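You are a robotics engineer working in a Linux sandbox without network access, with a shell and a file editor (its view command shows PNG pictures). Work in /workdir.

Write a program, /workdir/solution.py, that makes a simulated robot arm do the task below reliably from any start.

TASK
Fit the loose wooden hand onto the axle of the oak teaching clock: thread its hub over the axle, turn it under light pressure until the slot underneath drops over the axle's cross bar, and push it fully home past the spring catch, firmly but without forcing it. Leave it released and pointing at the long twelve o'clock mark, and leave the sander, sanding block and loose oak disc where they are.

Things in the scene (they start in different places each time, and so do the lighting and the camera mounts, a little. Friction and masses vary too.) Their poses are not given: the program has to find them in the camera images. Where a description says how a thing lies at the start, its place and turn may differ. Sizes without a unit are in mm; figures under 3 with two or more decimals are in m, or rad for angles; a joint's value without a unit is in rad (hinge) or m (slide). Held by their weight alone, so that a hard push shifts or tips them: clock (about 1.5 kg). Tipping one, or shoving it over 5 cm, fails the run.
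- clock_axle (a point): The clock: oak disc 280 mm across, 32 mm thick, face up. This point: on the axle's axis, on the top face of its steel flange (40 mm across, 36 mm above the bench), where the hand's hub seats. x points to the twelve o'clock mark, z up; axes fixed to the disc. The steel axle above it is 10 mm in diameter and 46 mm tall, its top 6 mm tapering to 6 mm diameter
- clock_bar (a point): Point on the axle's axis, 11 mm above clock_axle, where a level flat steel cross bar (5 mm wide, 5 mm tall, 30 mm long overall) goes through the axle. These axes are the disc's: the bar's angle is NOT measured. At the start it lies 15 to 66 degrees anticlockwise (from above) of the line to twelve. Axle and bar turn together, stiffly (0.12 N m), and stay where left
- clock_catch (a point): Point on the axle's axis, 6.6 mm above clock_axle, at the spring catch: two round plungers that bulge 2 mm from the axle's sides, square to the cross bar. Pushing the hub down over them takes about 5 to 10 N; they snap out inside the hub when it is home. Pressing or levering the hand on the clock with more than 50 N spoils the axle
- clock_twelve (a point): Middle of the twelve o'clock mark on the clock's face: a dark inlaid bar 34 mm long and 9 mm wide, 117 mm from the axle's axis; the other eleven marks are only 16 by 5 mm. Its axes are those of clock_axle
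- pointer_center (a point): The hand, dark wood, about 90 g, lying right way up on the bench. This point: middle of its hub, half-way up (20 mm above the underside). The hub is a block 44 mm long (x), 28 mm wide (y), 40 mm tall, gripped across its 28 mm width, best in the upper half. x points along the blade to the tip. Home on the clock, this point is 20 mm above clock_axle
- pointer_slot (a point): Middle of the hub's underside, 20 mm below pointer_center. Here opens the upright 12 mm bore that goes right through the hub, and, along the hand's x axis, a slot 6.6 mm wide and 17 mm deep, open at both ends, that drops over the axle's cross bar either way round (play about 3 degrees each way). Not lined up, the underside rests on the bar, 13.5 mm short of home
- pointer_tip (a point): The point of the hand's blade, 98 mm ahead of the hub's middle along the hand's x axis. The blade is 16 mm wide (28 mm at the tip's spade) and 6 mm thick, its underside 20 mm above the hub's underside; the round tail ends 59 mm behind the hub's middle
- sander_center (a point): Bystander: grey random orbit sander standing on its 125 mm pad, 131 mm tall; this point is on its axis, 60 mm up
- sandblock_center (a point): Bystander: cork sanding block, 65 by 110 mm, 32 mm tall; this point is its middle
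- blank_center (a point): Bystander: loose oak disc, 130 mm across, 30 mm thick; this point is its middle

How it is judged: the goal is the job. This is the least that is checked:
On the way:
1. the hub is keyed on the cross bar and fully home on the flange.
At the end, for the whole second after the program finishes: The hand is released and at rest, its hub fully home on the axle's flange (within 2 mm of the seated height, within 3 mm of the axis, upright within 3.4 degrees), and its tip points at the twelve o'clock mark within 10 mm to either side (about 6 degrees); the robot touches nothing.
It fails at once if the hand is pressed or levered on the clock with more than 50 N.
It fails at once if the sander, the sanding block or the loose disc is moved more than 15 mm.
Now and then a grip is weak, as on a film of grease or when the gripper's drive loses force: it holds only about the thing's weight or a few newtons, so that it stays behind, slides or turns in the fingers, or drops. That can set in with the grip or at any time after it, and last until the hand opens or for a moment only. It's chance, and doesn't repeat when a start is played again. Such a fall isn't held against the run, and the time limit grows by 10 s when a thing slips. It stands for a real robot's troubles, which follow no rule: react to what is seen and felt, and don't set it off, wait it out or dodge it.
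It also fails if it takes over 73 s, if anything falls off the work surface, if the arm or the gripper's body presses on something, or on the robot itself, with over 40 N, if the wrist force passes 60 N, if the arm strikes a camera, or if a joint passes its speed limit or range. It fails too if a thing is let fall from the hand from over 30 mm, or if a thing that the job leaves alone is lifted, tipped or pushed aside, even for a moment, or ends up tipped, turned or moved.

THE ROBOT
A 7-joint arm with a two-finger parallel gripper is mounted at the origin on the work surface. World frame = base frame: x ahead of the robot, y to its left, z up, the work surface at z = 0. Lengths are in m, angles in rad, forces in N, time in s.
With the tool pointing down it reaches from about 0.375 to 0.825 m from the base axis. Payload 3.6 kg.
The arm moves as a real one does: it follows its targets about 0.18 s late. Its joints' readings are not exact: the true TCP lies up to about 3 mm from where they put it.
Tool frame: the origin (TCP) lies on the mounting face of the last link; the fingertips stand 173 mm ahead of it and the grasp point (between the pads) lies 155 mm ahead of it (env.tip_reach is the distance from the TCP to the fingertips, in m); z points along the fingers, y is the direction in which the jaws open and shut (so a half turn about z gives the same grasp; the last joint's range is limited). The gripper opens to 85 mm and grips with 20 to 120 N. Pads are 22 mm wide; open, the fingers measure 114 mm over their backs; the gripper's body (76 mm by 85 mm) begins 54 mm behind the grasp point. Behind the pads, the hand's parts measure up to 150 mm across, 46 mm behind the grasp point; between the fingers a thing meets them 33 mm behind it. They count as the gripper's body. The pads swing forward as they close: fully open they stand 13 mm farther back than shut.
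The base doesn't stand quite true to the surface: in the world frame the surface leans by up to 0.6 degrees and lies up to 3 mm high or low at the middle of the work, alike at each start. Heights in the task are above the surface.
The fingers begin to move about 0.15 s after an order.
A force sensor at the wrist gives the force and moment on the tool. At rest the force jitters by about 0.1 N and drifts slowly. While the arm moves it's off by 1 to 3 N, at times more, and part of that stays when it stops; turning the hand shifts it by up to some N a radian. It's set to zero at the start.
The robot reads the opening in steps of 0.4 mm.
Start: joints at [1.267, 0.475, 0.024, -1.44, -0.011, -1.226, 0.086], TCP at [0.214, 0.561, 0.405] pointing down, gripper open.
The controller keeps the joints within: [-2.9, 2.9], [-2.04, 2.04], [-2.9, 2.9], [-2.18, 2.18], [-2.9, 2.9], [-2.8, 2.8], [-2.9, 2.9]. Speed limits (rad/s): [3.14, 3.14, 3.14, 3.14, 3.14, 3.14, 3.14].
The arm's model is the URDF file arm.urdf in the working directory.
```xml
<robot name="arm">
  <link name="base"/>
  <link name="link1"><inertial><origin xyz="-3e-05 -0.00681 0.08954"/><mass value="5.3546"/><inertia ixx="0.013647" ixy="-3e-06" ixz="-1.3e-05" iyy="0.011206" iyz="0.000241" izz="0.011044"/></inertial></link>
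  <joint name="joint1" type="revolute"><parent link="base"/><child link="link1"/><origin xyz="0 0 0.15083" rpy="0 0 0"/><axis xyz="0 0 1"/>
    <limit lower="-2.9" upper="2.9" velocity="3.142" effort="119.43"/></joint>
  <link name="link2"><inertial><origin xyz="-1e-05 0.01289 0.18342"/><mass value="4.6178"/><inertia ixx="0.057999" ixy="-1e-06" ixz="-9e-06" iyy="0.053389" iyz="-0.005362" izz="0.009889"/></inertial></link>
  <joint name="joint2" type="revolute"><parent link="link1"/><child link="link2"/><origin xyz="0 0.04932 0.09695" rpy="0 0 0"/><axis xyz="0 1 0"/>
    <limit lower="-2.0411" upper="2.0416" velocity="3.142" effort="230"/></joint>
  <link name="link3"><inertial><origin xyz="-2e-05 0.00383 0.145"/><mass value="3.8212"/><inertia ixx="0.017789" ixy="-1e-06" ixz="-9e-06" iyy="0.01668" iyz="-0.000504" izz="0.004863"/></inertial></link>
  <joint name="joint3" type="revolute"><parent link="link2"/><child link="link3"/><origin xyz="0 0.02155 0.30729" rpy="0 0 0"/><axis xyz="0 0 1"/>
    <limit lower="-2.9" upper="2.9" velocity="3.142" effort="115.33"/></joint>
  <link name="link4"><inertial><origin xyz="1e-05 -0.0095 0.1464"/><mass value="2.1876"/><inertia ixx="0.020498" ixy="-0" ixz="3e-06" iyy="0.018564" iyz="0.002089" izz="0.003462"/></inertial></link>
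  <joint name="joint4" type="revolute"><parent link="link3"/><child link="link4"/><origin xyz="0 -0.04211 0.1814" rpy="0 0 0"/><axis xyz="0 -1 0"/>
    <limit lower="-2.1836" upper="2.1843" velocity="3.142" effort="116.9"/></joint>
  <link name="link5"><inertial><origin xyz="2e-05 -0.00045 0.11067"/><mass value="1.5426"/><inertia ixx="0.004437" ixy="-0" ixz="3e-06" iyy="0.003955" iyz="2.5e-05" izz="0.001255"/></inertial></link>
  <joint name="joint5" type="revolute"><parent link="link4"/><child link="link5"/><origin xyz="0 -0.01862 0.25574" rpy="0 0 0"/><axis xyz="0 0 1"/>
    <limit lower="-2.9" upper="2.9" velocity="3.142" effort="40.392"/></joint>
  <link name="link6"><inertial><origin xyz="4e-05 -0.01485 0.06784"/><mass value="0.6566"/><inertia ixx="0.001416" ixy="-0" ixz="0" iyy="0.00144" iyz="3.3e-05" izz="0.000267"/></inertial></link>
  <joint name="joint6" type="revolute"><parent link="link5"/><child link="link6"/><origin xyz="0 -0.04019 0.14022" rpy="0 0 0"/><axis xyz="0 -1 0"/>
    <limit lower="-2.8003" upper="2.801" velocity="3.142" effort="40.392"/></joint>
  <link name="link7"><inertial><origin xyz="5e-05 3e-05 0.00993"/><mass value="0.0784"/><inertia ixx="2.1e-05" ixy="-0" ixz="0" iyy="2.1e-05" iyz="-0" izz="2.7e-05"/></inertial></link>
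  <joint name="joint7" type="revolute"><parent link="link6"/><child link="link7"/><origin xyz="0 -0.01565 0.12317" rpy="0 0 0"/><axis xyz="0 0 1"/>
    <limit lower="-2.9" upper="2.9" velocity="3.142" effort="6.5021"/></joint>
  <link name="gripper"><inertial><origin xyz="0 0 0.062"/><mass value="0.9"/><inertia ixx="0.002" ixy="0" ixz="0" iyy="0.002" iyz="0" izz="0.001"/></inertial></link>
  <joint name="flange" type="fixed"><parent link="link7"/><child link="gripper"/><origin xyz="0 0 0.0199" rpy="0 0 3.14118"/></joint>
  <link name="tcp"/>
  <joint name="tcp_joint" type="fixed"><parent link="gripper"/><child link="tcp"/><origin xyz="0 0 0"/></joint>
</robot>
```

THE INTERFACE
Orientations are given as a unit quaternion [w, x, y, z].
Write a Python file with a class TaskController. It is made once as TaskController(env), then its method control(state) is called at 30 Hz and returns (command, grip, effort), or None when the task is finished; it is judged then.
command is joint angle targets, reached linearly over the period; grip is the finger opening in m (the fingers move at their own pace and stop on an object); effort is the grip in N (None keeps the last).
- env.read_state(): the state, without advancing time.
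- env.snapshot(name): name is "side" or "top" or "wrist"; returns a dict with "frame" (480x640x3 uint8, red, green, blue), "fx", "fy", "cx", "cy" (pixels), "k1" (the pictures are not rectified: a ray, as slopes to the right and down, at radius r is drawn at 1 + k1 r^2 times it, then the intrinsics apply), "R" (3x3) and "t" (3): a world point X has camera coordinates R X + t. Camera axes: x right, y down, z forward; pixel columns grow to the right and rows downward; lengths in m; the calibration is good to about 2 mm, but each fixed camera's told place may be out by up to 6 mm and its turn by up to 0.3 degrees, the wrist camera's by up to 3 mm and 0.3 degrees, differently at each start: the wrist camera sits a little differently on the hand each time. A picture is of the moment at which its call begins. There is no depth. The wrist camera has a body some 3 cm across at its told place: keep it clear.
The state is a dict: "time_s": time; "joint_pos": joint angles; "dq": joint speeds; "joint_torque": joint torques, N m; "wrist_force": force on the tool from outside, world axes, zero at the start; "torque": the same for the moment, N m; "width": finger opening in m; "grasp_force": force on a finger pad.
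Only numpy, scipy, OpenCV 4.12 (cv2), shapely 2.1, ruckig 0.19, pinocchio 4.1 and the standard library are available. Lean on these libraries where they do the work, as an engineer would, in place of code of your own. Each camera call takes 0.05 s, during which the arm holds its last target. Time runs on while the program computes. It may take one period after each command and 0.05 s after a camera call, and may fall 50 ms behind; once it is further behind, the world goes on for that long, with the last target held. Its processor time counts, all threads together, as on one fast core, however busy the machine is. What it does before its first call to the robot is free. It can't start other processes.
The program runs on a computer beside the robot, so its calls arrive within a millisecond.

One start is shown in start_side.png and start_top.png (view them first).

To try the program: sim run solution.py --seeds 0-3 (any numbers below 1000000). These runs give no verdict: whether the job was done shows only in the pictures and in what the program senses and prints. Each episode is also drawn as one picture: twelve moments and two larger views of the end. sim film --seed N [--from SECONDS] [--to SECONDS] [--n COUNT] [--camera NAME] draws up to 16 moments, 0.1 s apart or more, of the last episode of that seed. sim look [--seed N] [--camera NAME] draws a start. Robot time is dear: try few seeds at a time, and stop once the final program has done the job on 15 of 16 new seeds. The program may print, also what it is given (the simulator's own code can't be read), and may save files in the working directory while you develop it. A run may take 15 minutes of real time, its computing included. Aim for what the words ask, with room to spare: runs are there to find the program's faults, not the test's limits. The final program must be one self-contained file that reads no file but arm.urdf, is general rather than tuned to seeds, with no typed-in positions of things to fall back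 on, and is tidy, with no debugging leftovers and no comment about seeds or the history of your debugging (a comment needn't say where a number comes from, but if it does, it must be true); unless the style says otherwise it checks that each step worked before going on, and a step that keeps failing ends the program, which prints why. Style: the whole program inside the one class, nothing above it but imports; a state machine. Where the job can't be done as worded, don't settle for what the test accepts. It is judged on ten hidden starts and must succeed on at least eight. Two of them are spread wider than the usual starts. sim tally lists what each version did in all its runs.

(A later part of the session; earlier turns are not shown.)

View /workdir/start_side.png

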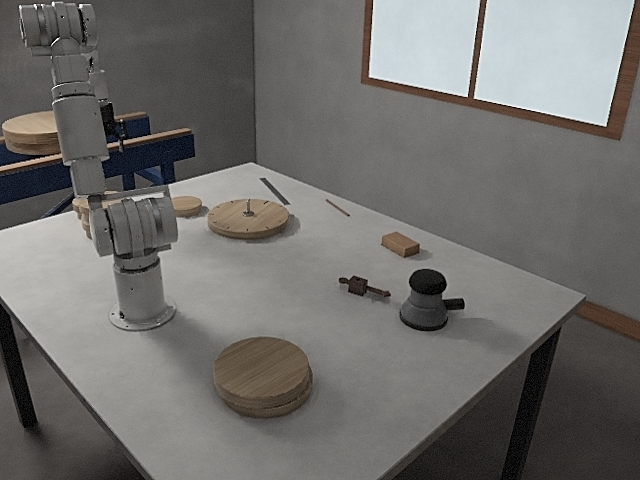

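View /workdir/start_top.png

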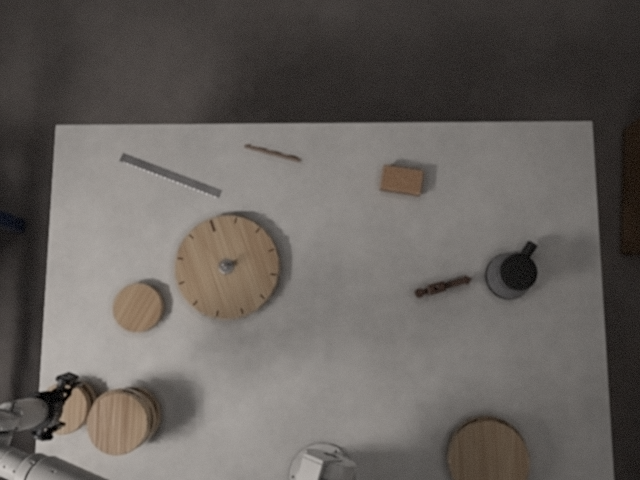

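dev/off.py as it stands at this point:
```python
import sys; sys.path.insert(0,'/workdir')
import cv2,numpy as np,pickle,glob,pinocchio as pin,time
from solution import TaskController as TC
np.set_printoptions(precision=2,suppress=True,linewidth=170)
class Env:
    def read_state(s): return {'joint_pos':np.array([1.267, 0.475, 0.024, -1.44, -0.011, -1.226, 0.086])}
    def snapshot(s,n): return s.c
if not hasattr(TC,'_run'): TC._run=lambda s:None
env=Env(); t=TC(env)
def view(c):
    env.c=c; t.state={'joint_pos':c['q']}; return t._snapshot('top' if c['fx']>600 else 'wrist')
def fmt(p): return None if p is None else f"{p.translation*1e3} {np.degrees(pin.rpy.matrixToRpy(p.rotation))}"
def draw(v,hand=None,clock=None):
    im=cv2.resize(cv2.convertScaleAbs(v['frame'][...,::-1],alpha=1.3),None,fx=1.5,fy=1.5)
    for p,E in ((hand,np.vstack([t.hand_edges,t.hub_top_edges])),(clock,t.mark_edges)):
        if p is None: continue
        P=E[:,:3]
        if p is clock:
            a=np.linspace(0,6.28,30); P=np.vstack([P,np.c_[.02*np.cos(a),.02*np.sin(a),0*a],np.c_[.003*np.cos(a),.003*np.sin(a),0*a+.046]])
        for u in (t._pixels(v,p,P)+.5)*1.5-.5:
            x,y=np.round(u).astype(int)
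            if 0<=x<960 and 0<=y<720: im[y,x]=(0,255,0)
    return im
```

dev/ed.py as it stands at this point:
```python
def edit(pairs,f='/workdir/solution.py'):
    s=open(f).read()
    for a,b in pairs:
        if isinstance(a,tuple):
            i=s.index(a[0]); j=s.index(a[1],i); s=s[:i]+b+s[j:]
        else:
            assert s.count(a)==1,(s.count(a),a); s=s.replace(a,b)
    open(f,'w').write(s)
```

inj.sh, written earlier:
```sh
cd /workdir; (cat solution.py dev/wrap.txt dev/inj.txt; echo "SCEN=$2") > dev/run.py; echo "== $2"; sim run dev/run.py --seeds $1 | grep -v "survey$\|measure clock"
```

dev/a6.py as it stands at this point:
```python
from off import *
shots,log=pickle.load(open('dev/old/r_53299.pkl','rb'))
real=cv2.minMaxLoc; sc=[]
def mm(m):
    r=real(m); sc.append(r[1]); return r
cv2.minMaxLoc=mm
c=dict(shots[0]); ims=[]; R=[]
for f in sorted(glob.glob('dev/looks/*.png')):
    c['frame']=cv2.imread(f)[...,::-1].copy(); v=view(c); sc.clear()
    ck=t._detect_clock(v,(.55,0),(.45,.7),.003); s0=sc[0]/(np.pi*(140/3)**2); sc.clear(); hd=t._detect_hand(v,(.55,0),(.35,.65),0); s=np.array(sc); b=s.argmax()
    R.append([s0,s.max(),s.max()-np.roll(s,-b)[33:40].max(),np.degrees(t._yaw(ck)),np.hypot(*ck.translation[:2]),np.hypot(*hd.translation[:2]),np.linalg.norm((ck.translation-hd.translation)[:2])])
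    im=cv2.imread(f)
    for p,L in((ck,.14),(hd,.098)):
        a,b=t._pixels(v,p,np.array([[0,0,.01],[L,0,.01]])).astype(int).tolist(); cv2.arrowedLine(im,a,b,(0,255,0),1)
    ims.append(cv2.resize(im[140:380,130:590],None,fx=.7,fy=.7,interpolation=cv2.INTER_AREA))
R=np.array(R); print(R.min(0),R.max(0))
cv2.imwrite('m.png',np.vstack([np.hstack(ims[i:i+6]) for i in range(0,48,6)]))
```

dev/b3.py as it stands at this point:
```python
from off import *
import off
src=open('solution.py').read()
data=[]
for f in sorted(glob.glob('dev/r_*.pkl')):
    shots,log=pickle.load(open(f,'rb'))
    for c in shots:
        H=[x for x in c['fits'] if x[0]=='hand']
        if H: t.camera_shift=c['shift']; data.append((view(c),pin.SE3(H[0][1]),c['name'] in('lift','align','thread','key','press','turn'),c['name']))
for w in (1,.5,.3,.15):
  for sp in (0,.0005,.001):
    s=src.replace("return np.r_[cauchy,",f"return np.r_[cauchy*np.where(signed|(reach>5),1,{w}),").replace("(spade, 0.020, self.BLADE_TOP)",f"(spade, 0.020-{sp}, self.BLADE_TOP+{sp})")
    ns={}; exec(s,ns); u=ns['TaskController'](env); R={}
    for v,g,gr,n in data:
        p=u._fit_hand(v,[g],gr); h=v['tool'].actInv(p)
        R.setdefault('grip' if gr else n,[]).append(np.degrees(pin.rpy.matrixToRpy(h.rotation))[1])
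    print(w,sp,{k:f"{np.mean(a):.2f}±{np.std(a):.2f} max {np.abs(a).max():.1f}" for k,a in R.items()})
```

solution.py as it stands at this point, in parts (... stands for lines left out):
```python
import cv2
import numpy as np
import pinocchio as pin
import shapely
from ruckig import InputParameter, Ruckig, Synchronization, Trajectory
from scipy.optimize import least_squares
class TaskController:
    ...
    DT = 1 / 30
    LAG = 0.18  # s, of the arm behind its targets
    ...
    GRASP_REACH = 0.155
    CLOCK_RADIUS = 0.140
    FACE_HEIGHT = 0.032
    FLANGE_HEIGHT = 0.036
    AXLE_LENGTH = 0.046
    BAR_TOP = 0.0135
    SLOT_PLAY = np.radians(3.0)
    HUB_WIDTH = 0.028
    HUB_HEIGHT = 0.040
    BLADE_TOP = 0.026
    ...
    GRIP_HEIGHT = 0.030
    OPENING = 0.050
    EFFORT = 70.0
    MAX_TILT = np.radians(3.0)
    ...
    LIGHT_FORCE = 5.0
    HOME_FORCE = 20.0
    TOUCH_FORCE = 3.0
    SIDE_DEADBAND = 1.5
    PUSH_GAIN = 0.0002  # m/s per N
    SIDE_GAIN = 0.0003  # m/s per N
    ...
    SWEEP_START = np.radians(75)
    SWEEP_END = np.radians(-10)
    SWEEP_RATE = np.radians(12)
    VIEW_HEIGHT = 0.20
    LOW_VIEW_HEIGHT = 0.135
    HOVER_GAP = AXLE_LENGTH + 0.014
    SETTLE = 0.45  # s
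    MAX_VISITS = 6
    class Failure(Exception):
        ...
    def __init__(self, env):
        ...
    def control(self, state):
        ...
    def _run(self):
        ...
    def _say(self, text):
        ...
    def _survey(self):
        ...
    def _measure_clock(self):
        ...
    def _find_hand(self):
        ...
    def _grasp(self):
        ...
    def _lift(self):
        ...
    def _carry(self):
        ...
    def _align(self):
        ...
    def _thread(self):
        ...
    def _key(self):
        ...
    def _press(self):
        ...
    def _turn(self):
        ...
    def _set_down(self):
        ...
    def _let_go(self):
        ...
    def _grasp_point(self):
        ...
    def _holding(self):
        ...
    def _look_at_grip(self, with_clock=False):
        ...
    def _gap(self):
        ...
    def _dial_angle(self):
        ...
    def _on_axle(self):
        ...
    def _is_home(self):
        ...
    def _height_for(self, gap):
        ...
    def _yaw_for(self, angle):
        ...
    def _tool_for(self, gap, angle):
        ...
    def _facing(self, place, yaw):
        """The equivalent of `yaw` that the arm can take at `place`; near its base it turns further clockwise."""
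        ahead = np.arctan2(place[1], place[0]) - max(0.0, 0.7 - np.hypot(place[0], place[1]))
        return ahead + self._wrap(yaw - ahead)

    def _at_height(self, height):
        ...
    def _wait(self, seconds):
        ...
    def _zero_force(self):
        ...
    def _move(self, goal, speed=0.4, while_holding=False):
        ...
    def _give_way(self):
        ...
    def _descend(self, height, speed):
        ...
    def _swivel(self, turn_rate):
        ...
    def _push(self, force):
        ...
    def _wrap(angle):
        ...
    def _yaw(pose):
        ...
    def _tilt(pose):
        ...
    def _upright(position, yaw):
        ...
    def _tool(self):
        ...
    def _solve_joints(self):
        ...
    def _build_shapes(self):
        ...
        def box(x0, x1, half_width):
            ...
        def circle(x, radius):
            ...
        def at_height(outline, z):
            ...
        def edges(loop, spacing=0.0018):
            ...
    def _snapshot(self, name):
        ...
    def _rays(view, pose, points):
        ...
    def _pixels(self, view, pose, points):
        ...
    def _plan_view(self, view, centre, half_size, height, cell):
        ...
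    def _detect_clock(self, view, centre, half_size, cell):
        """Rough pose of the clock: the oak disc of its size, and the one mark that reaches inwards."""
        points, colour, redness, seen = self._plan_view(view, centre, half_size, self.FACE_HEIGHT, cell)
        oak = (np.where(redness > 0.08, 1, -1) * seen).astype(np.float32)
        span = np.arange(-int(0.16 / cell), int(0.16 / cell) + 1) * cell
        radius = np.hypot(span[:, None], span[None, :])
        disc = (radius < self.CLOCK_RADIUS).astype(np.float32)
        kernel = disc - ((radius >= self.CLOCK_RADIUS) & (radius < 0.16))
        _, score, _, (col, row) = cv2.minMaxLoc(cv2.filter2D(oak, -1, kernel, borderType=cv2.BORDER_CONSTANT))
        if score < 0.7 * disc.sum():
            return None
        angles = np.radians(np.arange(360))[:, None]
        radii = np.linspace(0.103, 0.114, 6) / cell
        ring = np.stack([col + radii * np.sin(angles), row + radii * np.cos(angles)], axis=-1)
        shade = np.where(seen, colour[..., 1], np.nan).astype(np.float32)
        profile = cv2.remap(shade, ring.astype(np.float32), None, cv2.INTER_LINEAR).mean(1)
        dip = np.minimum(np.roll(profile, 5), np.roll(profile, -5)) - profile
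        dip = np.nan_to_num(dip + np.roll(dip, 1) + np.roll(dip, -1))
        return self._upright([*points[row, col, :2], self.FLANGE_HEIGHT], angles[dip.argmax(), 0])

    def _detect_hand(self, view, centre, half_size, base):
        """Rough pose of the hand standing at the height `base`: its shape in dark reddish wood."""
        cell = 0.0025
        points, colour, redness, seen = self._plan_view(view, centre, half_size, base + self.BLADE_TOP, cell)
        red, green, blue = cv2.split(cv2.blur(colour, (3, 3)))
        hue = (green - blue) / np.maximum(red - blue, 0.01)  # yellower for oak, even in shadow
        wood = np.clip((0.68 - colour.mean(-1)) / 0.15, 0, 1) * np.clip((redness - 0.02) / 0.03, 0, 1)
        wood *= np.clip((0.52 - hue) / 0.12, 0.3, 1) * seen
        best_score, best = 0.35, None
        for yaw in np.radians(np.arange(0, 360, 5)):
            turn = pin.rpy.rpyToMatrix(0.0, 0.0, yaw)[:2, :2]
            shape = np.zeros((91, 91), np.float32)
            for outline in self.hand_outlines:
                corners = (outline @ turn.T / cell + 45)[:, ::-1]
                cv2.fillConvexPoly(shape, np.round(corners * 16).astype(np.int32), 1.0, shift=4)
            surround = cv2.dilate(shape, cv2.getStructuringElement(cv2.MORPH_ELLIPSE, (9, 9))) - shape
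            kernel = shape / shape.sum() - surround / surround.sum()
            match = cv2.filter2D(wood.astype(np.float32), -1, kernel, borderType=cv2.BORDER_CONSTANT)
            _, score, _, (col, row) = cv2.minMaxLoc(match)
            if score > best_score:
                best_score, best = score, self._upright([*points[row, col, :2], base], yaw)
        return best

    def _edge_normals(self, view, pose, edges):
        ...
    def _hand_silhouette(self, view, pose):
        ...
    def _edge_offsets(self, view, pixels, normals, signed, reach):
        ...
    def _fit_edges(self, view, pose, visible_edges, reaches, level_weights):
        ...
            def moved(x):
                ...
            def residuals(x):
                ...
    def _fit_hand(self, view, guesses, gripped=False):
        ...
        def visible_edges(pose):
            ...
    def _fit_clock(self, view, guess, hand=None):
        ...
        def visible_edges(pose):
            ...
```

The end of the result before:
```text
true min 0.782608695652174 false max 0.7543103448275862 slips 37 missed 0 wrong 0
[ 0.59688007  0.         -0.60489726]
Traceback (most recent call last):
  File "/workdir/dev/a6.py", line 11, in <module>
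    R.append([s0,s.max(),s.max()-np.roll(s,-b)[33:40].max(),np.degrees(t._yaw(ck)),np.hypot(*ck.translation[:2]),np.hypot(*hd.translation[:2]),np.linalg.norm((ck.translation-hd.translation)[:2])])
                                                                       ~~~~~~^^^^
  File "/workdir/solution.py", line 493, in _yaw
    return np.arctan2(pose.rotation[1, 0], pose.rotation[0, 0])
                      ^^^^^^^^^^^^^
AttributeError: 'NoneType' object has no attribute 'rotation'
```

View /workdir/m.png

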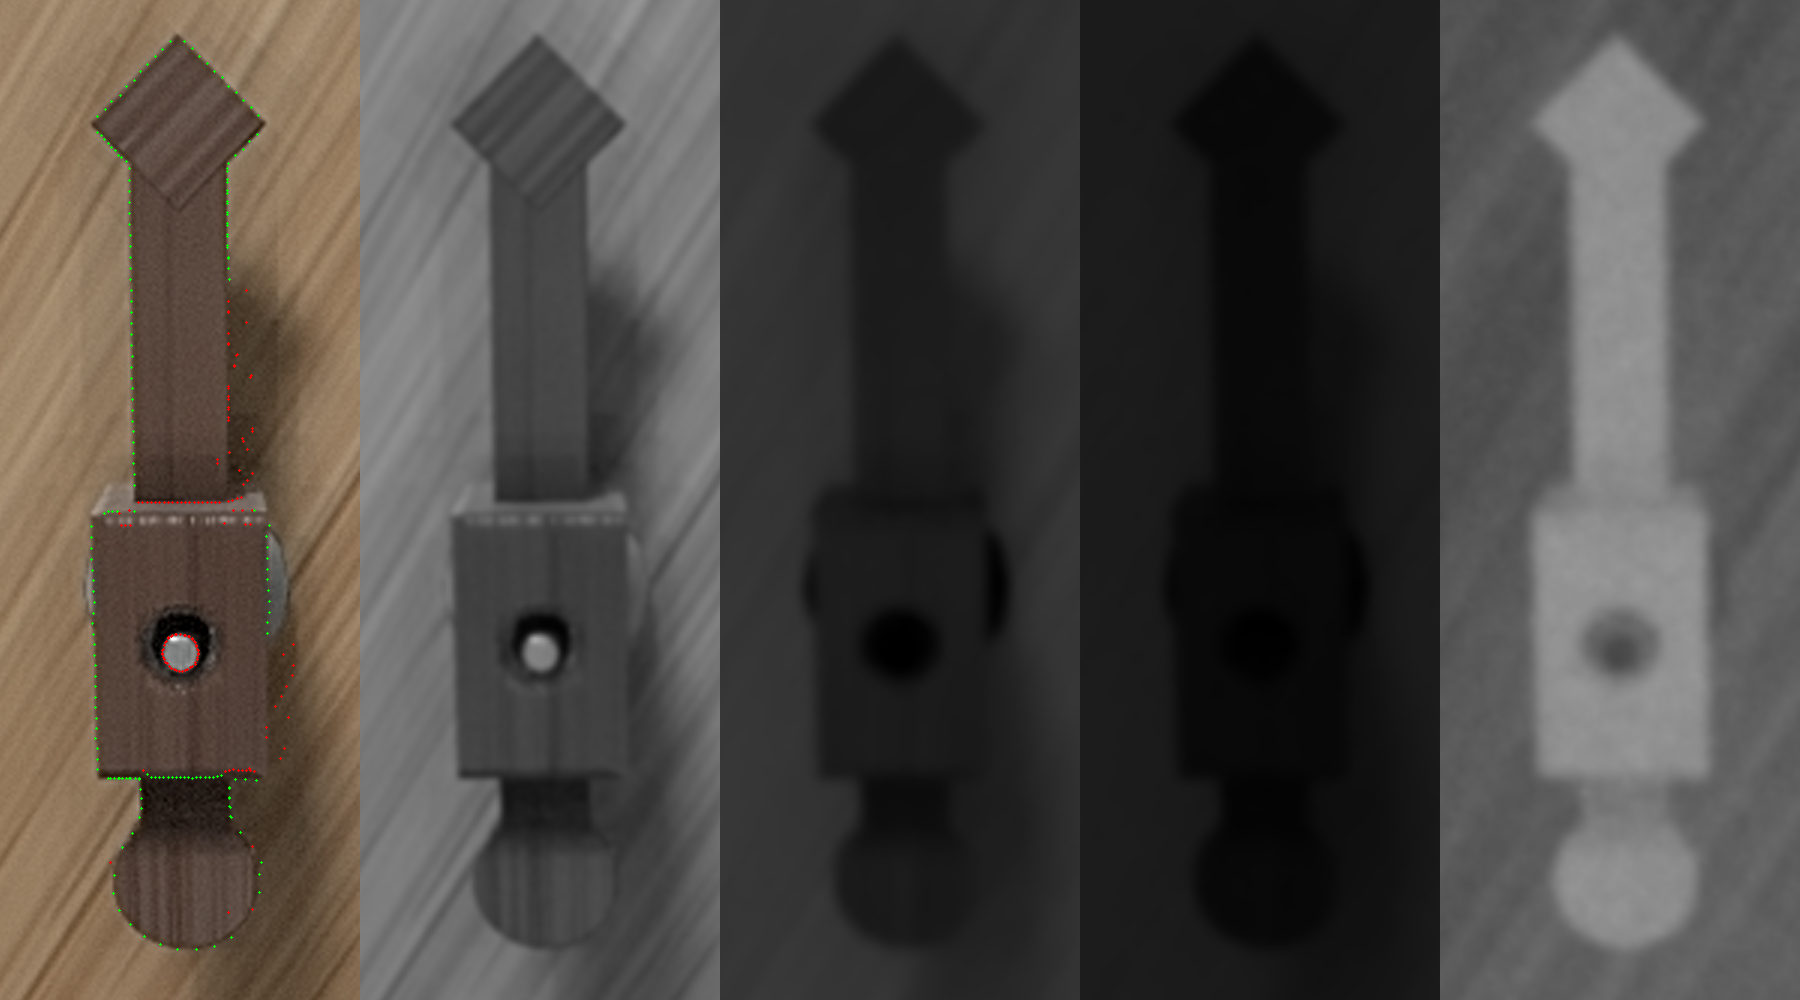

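```bash
cd /workdir; python3 - <<'E'
s=open('dev/a6.py').read()
s=s.replace("    R.append(","    if ck is None or hd is None or s0<1 or s.max()<.55: print(f,s0,s.max())\n    ck=ck or t._upright([0,0,0],0); hd=hd or ck\n    R.append(")
open('dev/a6.py','w').write(s)
E
python3 dev/a6.py
```

View /workdir/m.png

```text
dev/looks/206.png 0.5511795524077385 0.6710214018821716
dev/looks/213.png 0.7151741049936527 0.6439411044120789
dev/looks/215.png 0.9542962868390678 0.7892064452171326
dev/looks/220.png 0.9686202317173384 0.44179868698120117
dev/looks/231.png 0.56813442593712 0.7309709787368774
dev/looks/244.png 0.9940525420114106 0.8028773665428162
[  0.55   0.44   0.05 -21.     0.     0.45   0.23] [ 1.2   0.86  0.22 26.    0.61  0.74  0.61]
```

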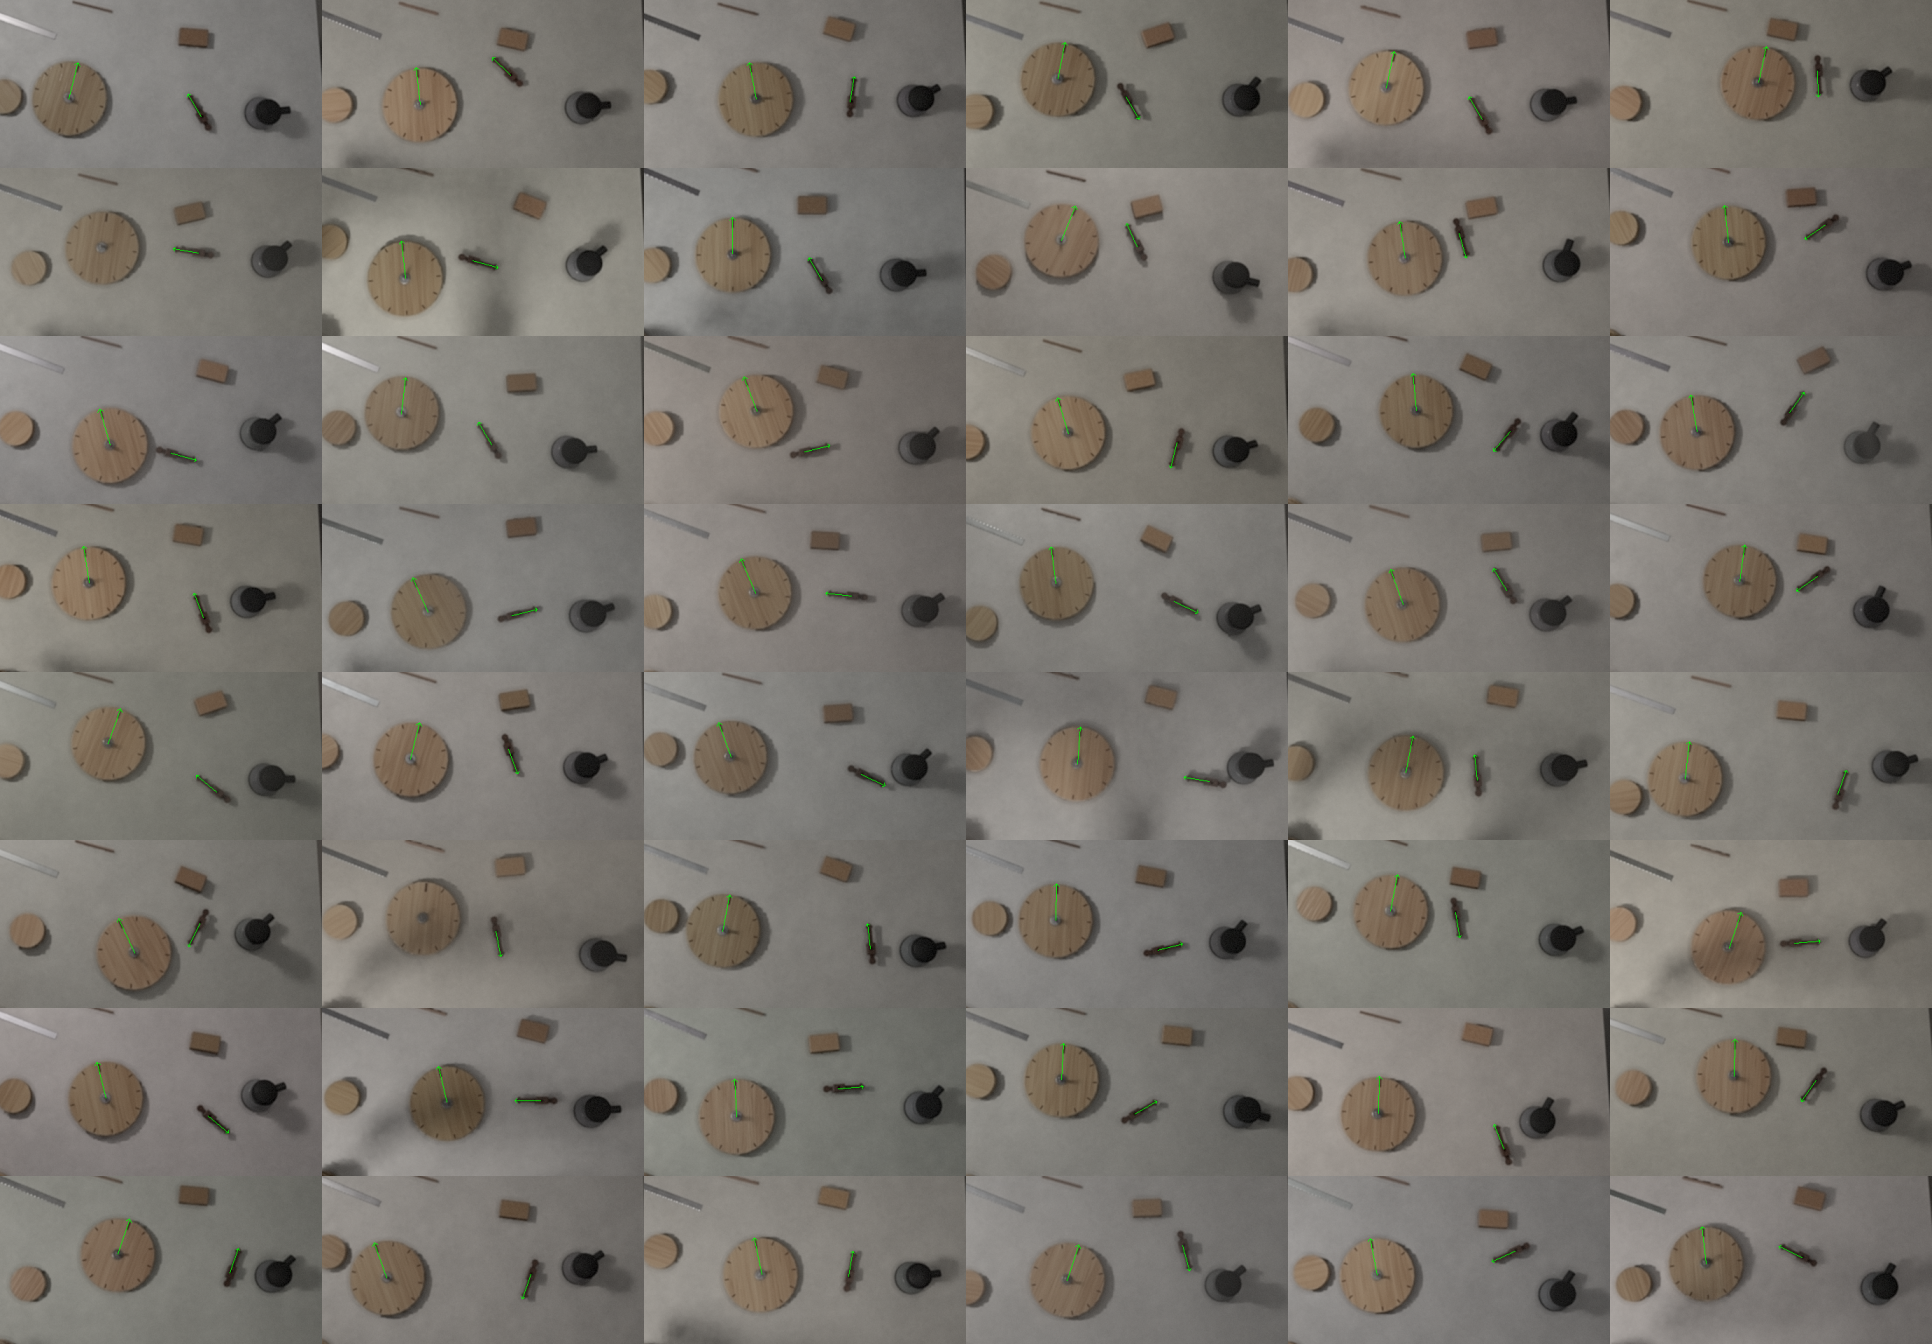

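```bash
cd /workdir; cat > dev/a7.py <<'E'
from off import *
src=open('solution.py').read()
shots,log=pickle.load(open('dev/old/r_53299.pkl','rb'))
real=cv2.minMaxLoc; maps=[]
def mm(m):
    maps.append(m); return real(m)
cv2.minMaxLoc=mm
c=dict(shots[0]); V=[]
for f in sorted(glob.glob('dev/looks/*.png')):
    c['frame']=cv2.imread(f)[...,::-1].copy(); V.append(view(c))
W=[]
for f in glob.glob('dev/r_*.pkl')+glob.glob('dev/old/r_*.pkl'):
    if '36231' in f: continue
    for c in pickle.load(open(f,'rb'))[0]:
        if c['name']=='find hand': v=view(c); W.append((v,v['tool'].translation[:2].copy(),.04 if c['time']>30 else 0))
def peaks(r):
    m=np.max(maps,axis=0); _,s,_,p=real(m); cv2.circle(m,p,r,-1e6,-1); return s,m.max()
def mk(*p):
    s=src
    for a,b in p: assert a in s,a; s=s.replace(a,b)
    ns={}; exec(s,ns); return ns['TaskController'](env)
for th in (.08,.05,.04,.03):
    u=mk(("redness > 0.08",f"redness > {th}")); R=[]
    for v in V:
        maps.clear(); p=u._detect_clock(v,(.55,0),(.45,.7),.003); R.append([*np.array(peaks(50))/(np.pi*(140/3)**2),np.degrees(t._yaw(p)) if p else 0])
    print(th,np.min(R,0),np.max(R,0))
A="np.clip((0.68 - colour.mean(-1)) / 0.15, 0, 1)"; B="np.clip((redness - 0.02) / 0.03, 0, 1)"
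for nm,p in (('base',[]),('loose',[(A,"np.clip((0.78 - colour.mean(-1)) / 0.2, 0, 1)"),(B,"np.clip((redness - 0.01) / 0.025, 0, 1)")]),
  ('local',[(A,"np.clip((0.85 - colour.mean(-1)/(0.01+cv2.morphologyEx(colour.mean(-1),cv2.MORPH_CLOSE,np.ones((21,21))))) / 0.2, 0, 1)"),(B,"np.clip((redness - 0.01) / 0.025, 0, 1)")])):
    u=mk(*p); R=[]; S=[]
    for v in V:
        maps.clear(); u._detect_hand(v,(.55,0),(.35,.65),0); R.append(peaks(40))
    for v,c,z in W:
        maps.clear(); u._detect_hand(v,c,(.22,.22),z); S.append(peaks(40))
    print(nm,np.sort(np.array(R)[:,0])[:4],np.sort(np.array(R)[:,1])[-4:],'wrist',np.min(S,0)[0].round(2),np.max(S,0)[1].round(2))
E
python3 dev/a7.py
```

```text
0.08 [  0.55  -0.17 -21.  ] [ 1.2   0.49 26.  ]
0.05 [  1.18   0.3  -23.  ] [ 1.25  0.54 27.  ]
0.04 [  1.18   0.43 -23.  ] [ 1.25  0.55 27.  ]
0.03 [  1.14   0.44 -23.  ] [ 1.24  0.57 27.  ]
base [0.44 0.6  0.64 0.67] [0.34 0.34 0.34 0.35] wrist 0.72 0.38
loose [0.73 0.74 0.78 0.79] [0.36 0.37 0.44 0.53] wrist 0.67 0.37
local [0.72 0.74 0.79 0.79] [0.46 0.46 0.5  0.5 ] wrist 0.72 0.37
```

```bash
cd /workdir; python3 - <<'E'
import sys; sys.path.insert(0,'dev')
from ed import edit
edit([
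("redness > 0.08","redness > 0.045"),
("np.clip((0.68 - colour.mean(-1)) / 0.15, 0, 1) * np.clip((redness - 0.02) / 0.03, 0, 1)","np.clip((0.78 - colour.mean(-1)) / 0.2, 0, 1) * np.clip((redness - 0.01) / 0.025, 0, 1)"),
("        shade = np.where(seen, colour[..., 1], np.nan).astype(np.float32)\n","        red, green, blue = cv2.split(colour)\n        shade = np.where(seen, green + 3.0 * (2 * green - red - blue), np.nan).astype(np.float32)\n"),
])
E
cat > dev/a8.py <<'E'
from off import *
src=open('solution.py').read().replace("        return self._upright([*points[row, col, :2], self.FLANGE","        self.dip=dip\n        return self._upright([*points[row, col, :2], self.FLANGE")
V=[]; c=dict(pickle.load(open('dev/old/r_53299.pkl','rb'))[0][0])
for f in sorted(glob.glob('dev/looks/*.png')):
    c['frame']=cv2.imread(f)[...,::-1].copy(); V.append((view(c),(.55,0),(.45,.7),.003))
W=[]
for f in glob.glob('dev/r_*.pkl')+glob.glob('dev/old/r_*.pkl'):
    c=pickle.load(open(f,'rb'))[0][1]; v=view(c); W.append((v,v['tool'].translation[:2].copy(),(.2,.2),.0015))
for k in ('0','3.0'):
    ns={}; exec(src.replace("green + 3.0 *",f"green + {k} *"),ns); u=ns['TaskController'](env)
    for S in (V,W):
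        R=[]
        for a in S:
            p=u._detect_clock(*a); d=np.roll(u.dip,-u.dip.argmax()); R.append(d[10:-10].max()/d[0])
        print(k,np.sort(R)[-6:])
E
python3 dev/a8.py
cat > dev/a9.py <<'E'
from off import *
# replay planned moves across the workspace: tracking error of IK + limiter
rng=np.random.default_rng(1); worst=[]
for i in range(150):
    t.q=np.array([1.267, 0.475, 0.024, -1.44, -0.011, -1.226, 0.086]); t.target=t.parking.copy()
    ck=np.array([rng.uniform(.39,.68),rng.uniform(-.05,.3)]); tw=rng.uniform(-.8,.8); r=rng.uniform(.39,.8); az=rng.uniform(-.8,-.1); hd=r*np.array([np.cos(az),np.sin(az)]); hy=rng.choice([rng.uniform(-3.14,3.14),az+np.pi+rng.uniform(-.4,.4)])
    y=t._facing(ck,tw+t.SWEEP_START); h=t._facing(hd,hy); E=[];Q=[]
    st=np.array([*hd,.126,h]); hv=np.array([*ck,.126,y])
    for g in ([*ck,.25,y],[*ck,.135,y],[*ck,.135,y-1.57],[*hd,.2,h],[*hd,.03,h],st,st+(hv-st)*[.35,.35,0,0],hv,[*ck,.066,y],[*ck,.066,y-1.5]):
        e=0
        for _ in t._move(np.array(g,float)):
            dq=np.clip(t._solve_joints()-t.q,-2.6/30,2.6/30); t.q+=dq; t.state={'joint_pos':t.q}; e=max(e,np.linalg.norm(t._tool().translation-t.target[:3])); Q.append(t.q.copy())
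        E.append(e*1e3)
    worst.append((max(E),int(np.argmax(E)),round(r,2),round(float(h-az),2),ck,np.abs(Q).max(0)))
for w in sorted(worst,key=lambda w:-w[0])[:10]: print(w)
E
python3 dev/a9.py
```

```text
0 [0.21 0.23 0.24 0.24 0.26 0.31]
0 [0.14 0.15 0.16 0.16 0.17 0.18]
3.0 [0.27 0.28 0.28 0.29 0.29 0.3 ]
3.0 [0.13 0.14 0.15 0.15 0.16 0.17]
(np.float64(42.6801332884559), 4, 0.39, 2.83, array([0.63, 0.21]), array([1.28, 0.78, 0.19, 2.15, 0.09, 1.32, 2.76]))
(np.float64(25.499413451319736), 4, 0.4, 2.76, array([0.65, 0.1 ]), array([1.28, 0.76, 0.2 , 2.15, 0.09, 1.3 , 2.73]))
(np.float64(13.560850747810143), 4, 0.42, 2.85, array([0.66, 0.18]), array([1.28, 0.82, 0.32, 2.15, 0.07, 1.35, 2.72]))
(np.float64(0.03607237952098266), 4, 0.79, 3.12, array([ 0.59, -0.03]), array([1.28, 1.04, 1.  , 1.77, 0.73, 1.54, 2.83]))
(np.float64(0.035091119752431975), 4, 0.76, 3.11, array([0.62, 0.26]), array([1.28, 0.97, 0.92, 1.58, 0.65, 1.46, 2.79]))
(np.float64(0.034383434811223024), 7, 0.59, -3.07, array([0.62, 0.29]), array([1.28, 1.11, 1.19, 1.55, 1.02, 1.35, 2.74]))
(np.float64(0.034375114121618394), 7, 0.75, -3.11, array([0.51, 0.12]), array([1.28, 1.31, 1.3 , 1.86, 1.14, 1.59, 2.87]))
(np.float64(0.0343394247056505), 7, 0.67, -3.15, array([0.61, 0.16]), array([1.28, 1.24, 1.36, 1.59, 1.2 , 1.49, 2.85]))
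(np.float64(0.03425045657406122), 7, 0.76, -3.06, array([0.46, 0.03]), array([1.28, 1.3 , 1.1 , 2.02, 0.98, 1.58, 2.87]))
(np.float64(0.03424958433586626), 7, 0.72, -3.1, array([ 0.5 , -0.01]), array([1.28, 1.24, 1.11, 1.93, 0.95, 1.52, 2.87]))
```

```bash
cd /workdir; python3 - <<'E'
import sys; sys.path.insert(0,'dev')
from ed import edit
edit([("max(0.0, 0.7 - np.hypot(place[0], place[1]))","np.interp(np.hypot(place[0], place[1]), [0.4, 0.62], [0.5, -0.08])")])
E
sed -i 's/range(150)/range(300)/' dev/a9.py; python3 dev/a9.py | head -4
bash dev/inj.sh 14 "('thread',1.6,.3,.030)"; bash dev/inj.sh 206 "('key',2.5,99,.029)"; bash dev/inj.sh 227 "('carry',2.1,.3,.030)"; bash dev/inj.sh 242 "('carry',0.3,.3,.030)"
```

```text
(np.float64(0.03743943269807973), 4, 0.76, 3.19, array([0.63, 0.15]), array([1.28, 1.01, 1.09, 1.58, 0.78, 1.5 , 2.87]))
(np.float64(0.03712637190877563), 4, 0.77, 3.17, array([0.67, 0.06]), array([1.28, 1.01, 1.06, 1.62, 0.76, 1.51, 2.86]))
(np.float64(0.036546113170301424), 4, 0.75, 3.17, array([0.51, 0.12]), array([1.28, 0.96, 1.02, 1.86, 0.71, 1.45, 2.85]))
(np.float64(0.036425021343235865), 4, 0.77, 3.13, array([0.48, 0.15]), array([1.28, 0.99, 0.98, 1.91, 0.7 , 1.48, 2.83]))
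== ('thread',1.6,.3,.030)
seed 14: ran (36.47 s, 1.87 s of it while the program computed)
  peaks (forces smoothed over 0.04 s; joint_speed as a share of its limit): {'wrist_N': 19.42, 'joint_speed': 0.76}
  printed:
      6.1 s  find hand
      8.2 s  grasp
     11.0 s  lift
     11.8 s  carry
     14.4 s  align
     15.4 s  thread
     17.8 s  the hand has moved 25.5 mm in the fingers
     17.8 s  let go
     19.7 s  grasp
     21.9 s  the hand has moved 0.6 mm in the fingers
     21.9 s  key
     25.6 s  press
     29.4 s  pushed with 19 N to 0.6 mm above the flange
     29.4 s  turn
     32.6 s  let go
     35.1 s  done: -0.7 mm above the flange, tilted 0.4 deg, -0.3 deg from twelve
    log 64034 shift [ 0.32659765 -0.49223979  0.        ]
seed 14 drawn, picture: /workdir/pics/film_21_14.png
1 run
== ('key',2.5,99,.029)
seed 206: ran (50.4 s, 1.55 s of it while the program computed)
  peaks (forces smoothed over 0.04 s; joint_speed as a share of its limit): {'wrist_N': 23.81, 'joint_speed': 0.78}
  printed:
      5.6 s  find hand
      7.7 s  grasp
     10.5 s  lift
     11.3 s  the hand has moved 4.9 mm in the fingers
     11.3 s  the hand hasn't come along
     11.3 s  let go
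     13.9 s  grasp
     16.1 s  lift
     16.8 s  carry
     19.7 s  align
     21.7 s  align
     23.7 s  align
     25.8 s  align
     27.9 s  align
     28.9 s  thread
     32.6 s  key
     36.5 s  the hand has moved 3.6 mm in the fingers
     36.5 s  let go
     38.3 s  grasp
     40.5 s  key
     40.7 s  press
     43.8 s  pushed with 21 N to 1.0 mm above the flange
     43.8 s  turn
     47.2 s  let go
     49.0 s  done: -0.3 mm above the flange, tilted 0.2 deg, 0.1 deg from twelve
    log 23900 shift [2.54979002 0.1756172  0.        ]
seed 206 drawn, picture: /workdir/pics/film_22_206.png
1 run
== ('carry',2.1,.3,.030)
seed 227: ran (23.62 s, 2.39 s of it while the program computed)
  peaks (forces smoothed over 0.04 s; joint_speed as a share of its limit): {'wrist_N': 7.95, 'joint_speed': 0.71}
  printed:
      5.8 s  find hand
      8.0 s  grasp
     10.9 s  lift
     11.7 s  carry
     14.3 s  let go
     16.1 s  find hand
     17.1 s  find hand
     18.8 s  the hand's outline doesn't fit: it may have fallen over
     18.8 s  find hand
     20.1 s  the hand's outline doesn't fit: it may have fallen over
     20.1 s  find hand
     20.9 s  the hand's outline doesn't fit: it may have fallen over
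     20.9 s  find hand
     22.0 s  the hand's outline doesn't fit: it may have fallen over
     22.0 s  GIVING UP: the step 'find hand' keeps failing
    log 51119 shift [ 0.68296466 -1.2640298   0.        ]
seed 227 drawn, picture: /workdir/pics/film_23_227.png
1 run
== ('carry',0.3,.3,.030)
seed 242: ran (47.31 s, 1.21 s of it while the program computed)
  peaks (forces smoothed over 0.04 s; joint_speed as a share of its limit): {'wrist_N': 22.55, 'joint_speed': 0.58}
  printed:
      5.6 s  find hand
      8.3 s  grasp
     11.2 s  lift
     12.0 s  the hand has moved 11.2 mm in the fingers
     12.0 s  the hand hasn't come along
     12.0 s  let go
     13.8 s  grasp
     16.0 s  lift
     16.8 s  carry
     17.6 s  let go
     19.4 s  find hand
     20.3 s  find hand
     21.8 s  grasp
     24.7 s  lift
     25.4 s  carry
     28.6 s  align
     29.0 s  the hand has moved 2.1 mm in the fingers
     29.0 s  thread
     32.7 s  key
     37.1 s  press
     41.0 s  pushed with 22 N to -0.2 mm above the flange
     41.0 s  turn
     44.1 s  let go
     45.9 s  done: -0.3 mm above the flange, tilted 0.2 deg, 0.2 deg from twelve
    log 40155 shift [3.34611435 1.44183007 0.        ]
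seed 242 drawn, picture: /workdir/pics/film_24_242.png
1 run
```

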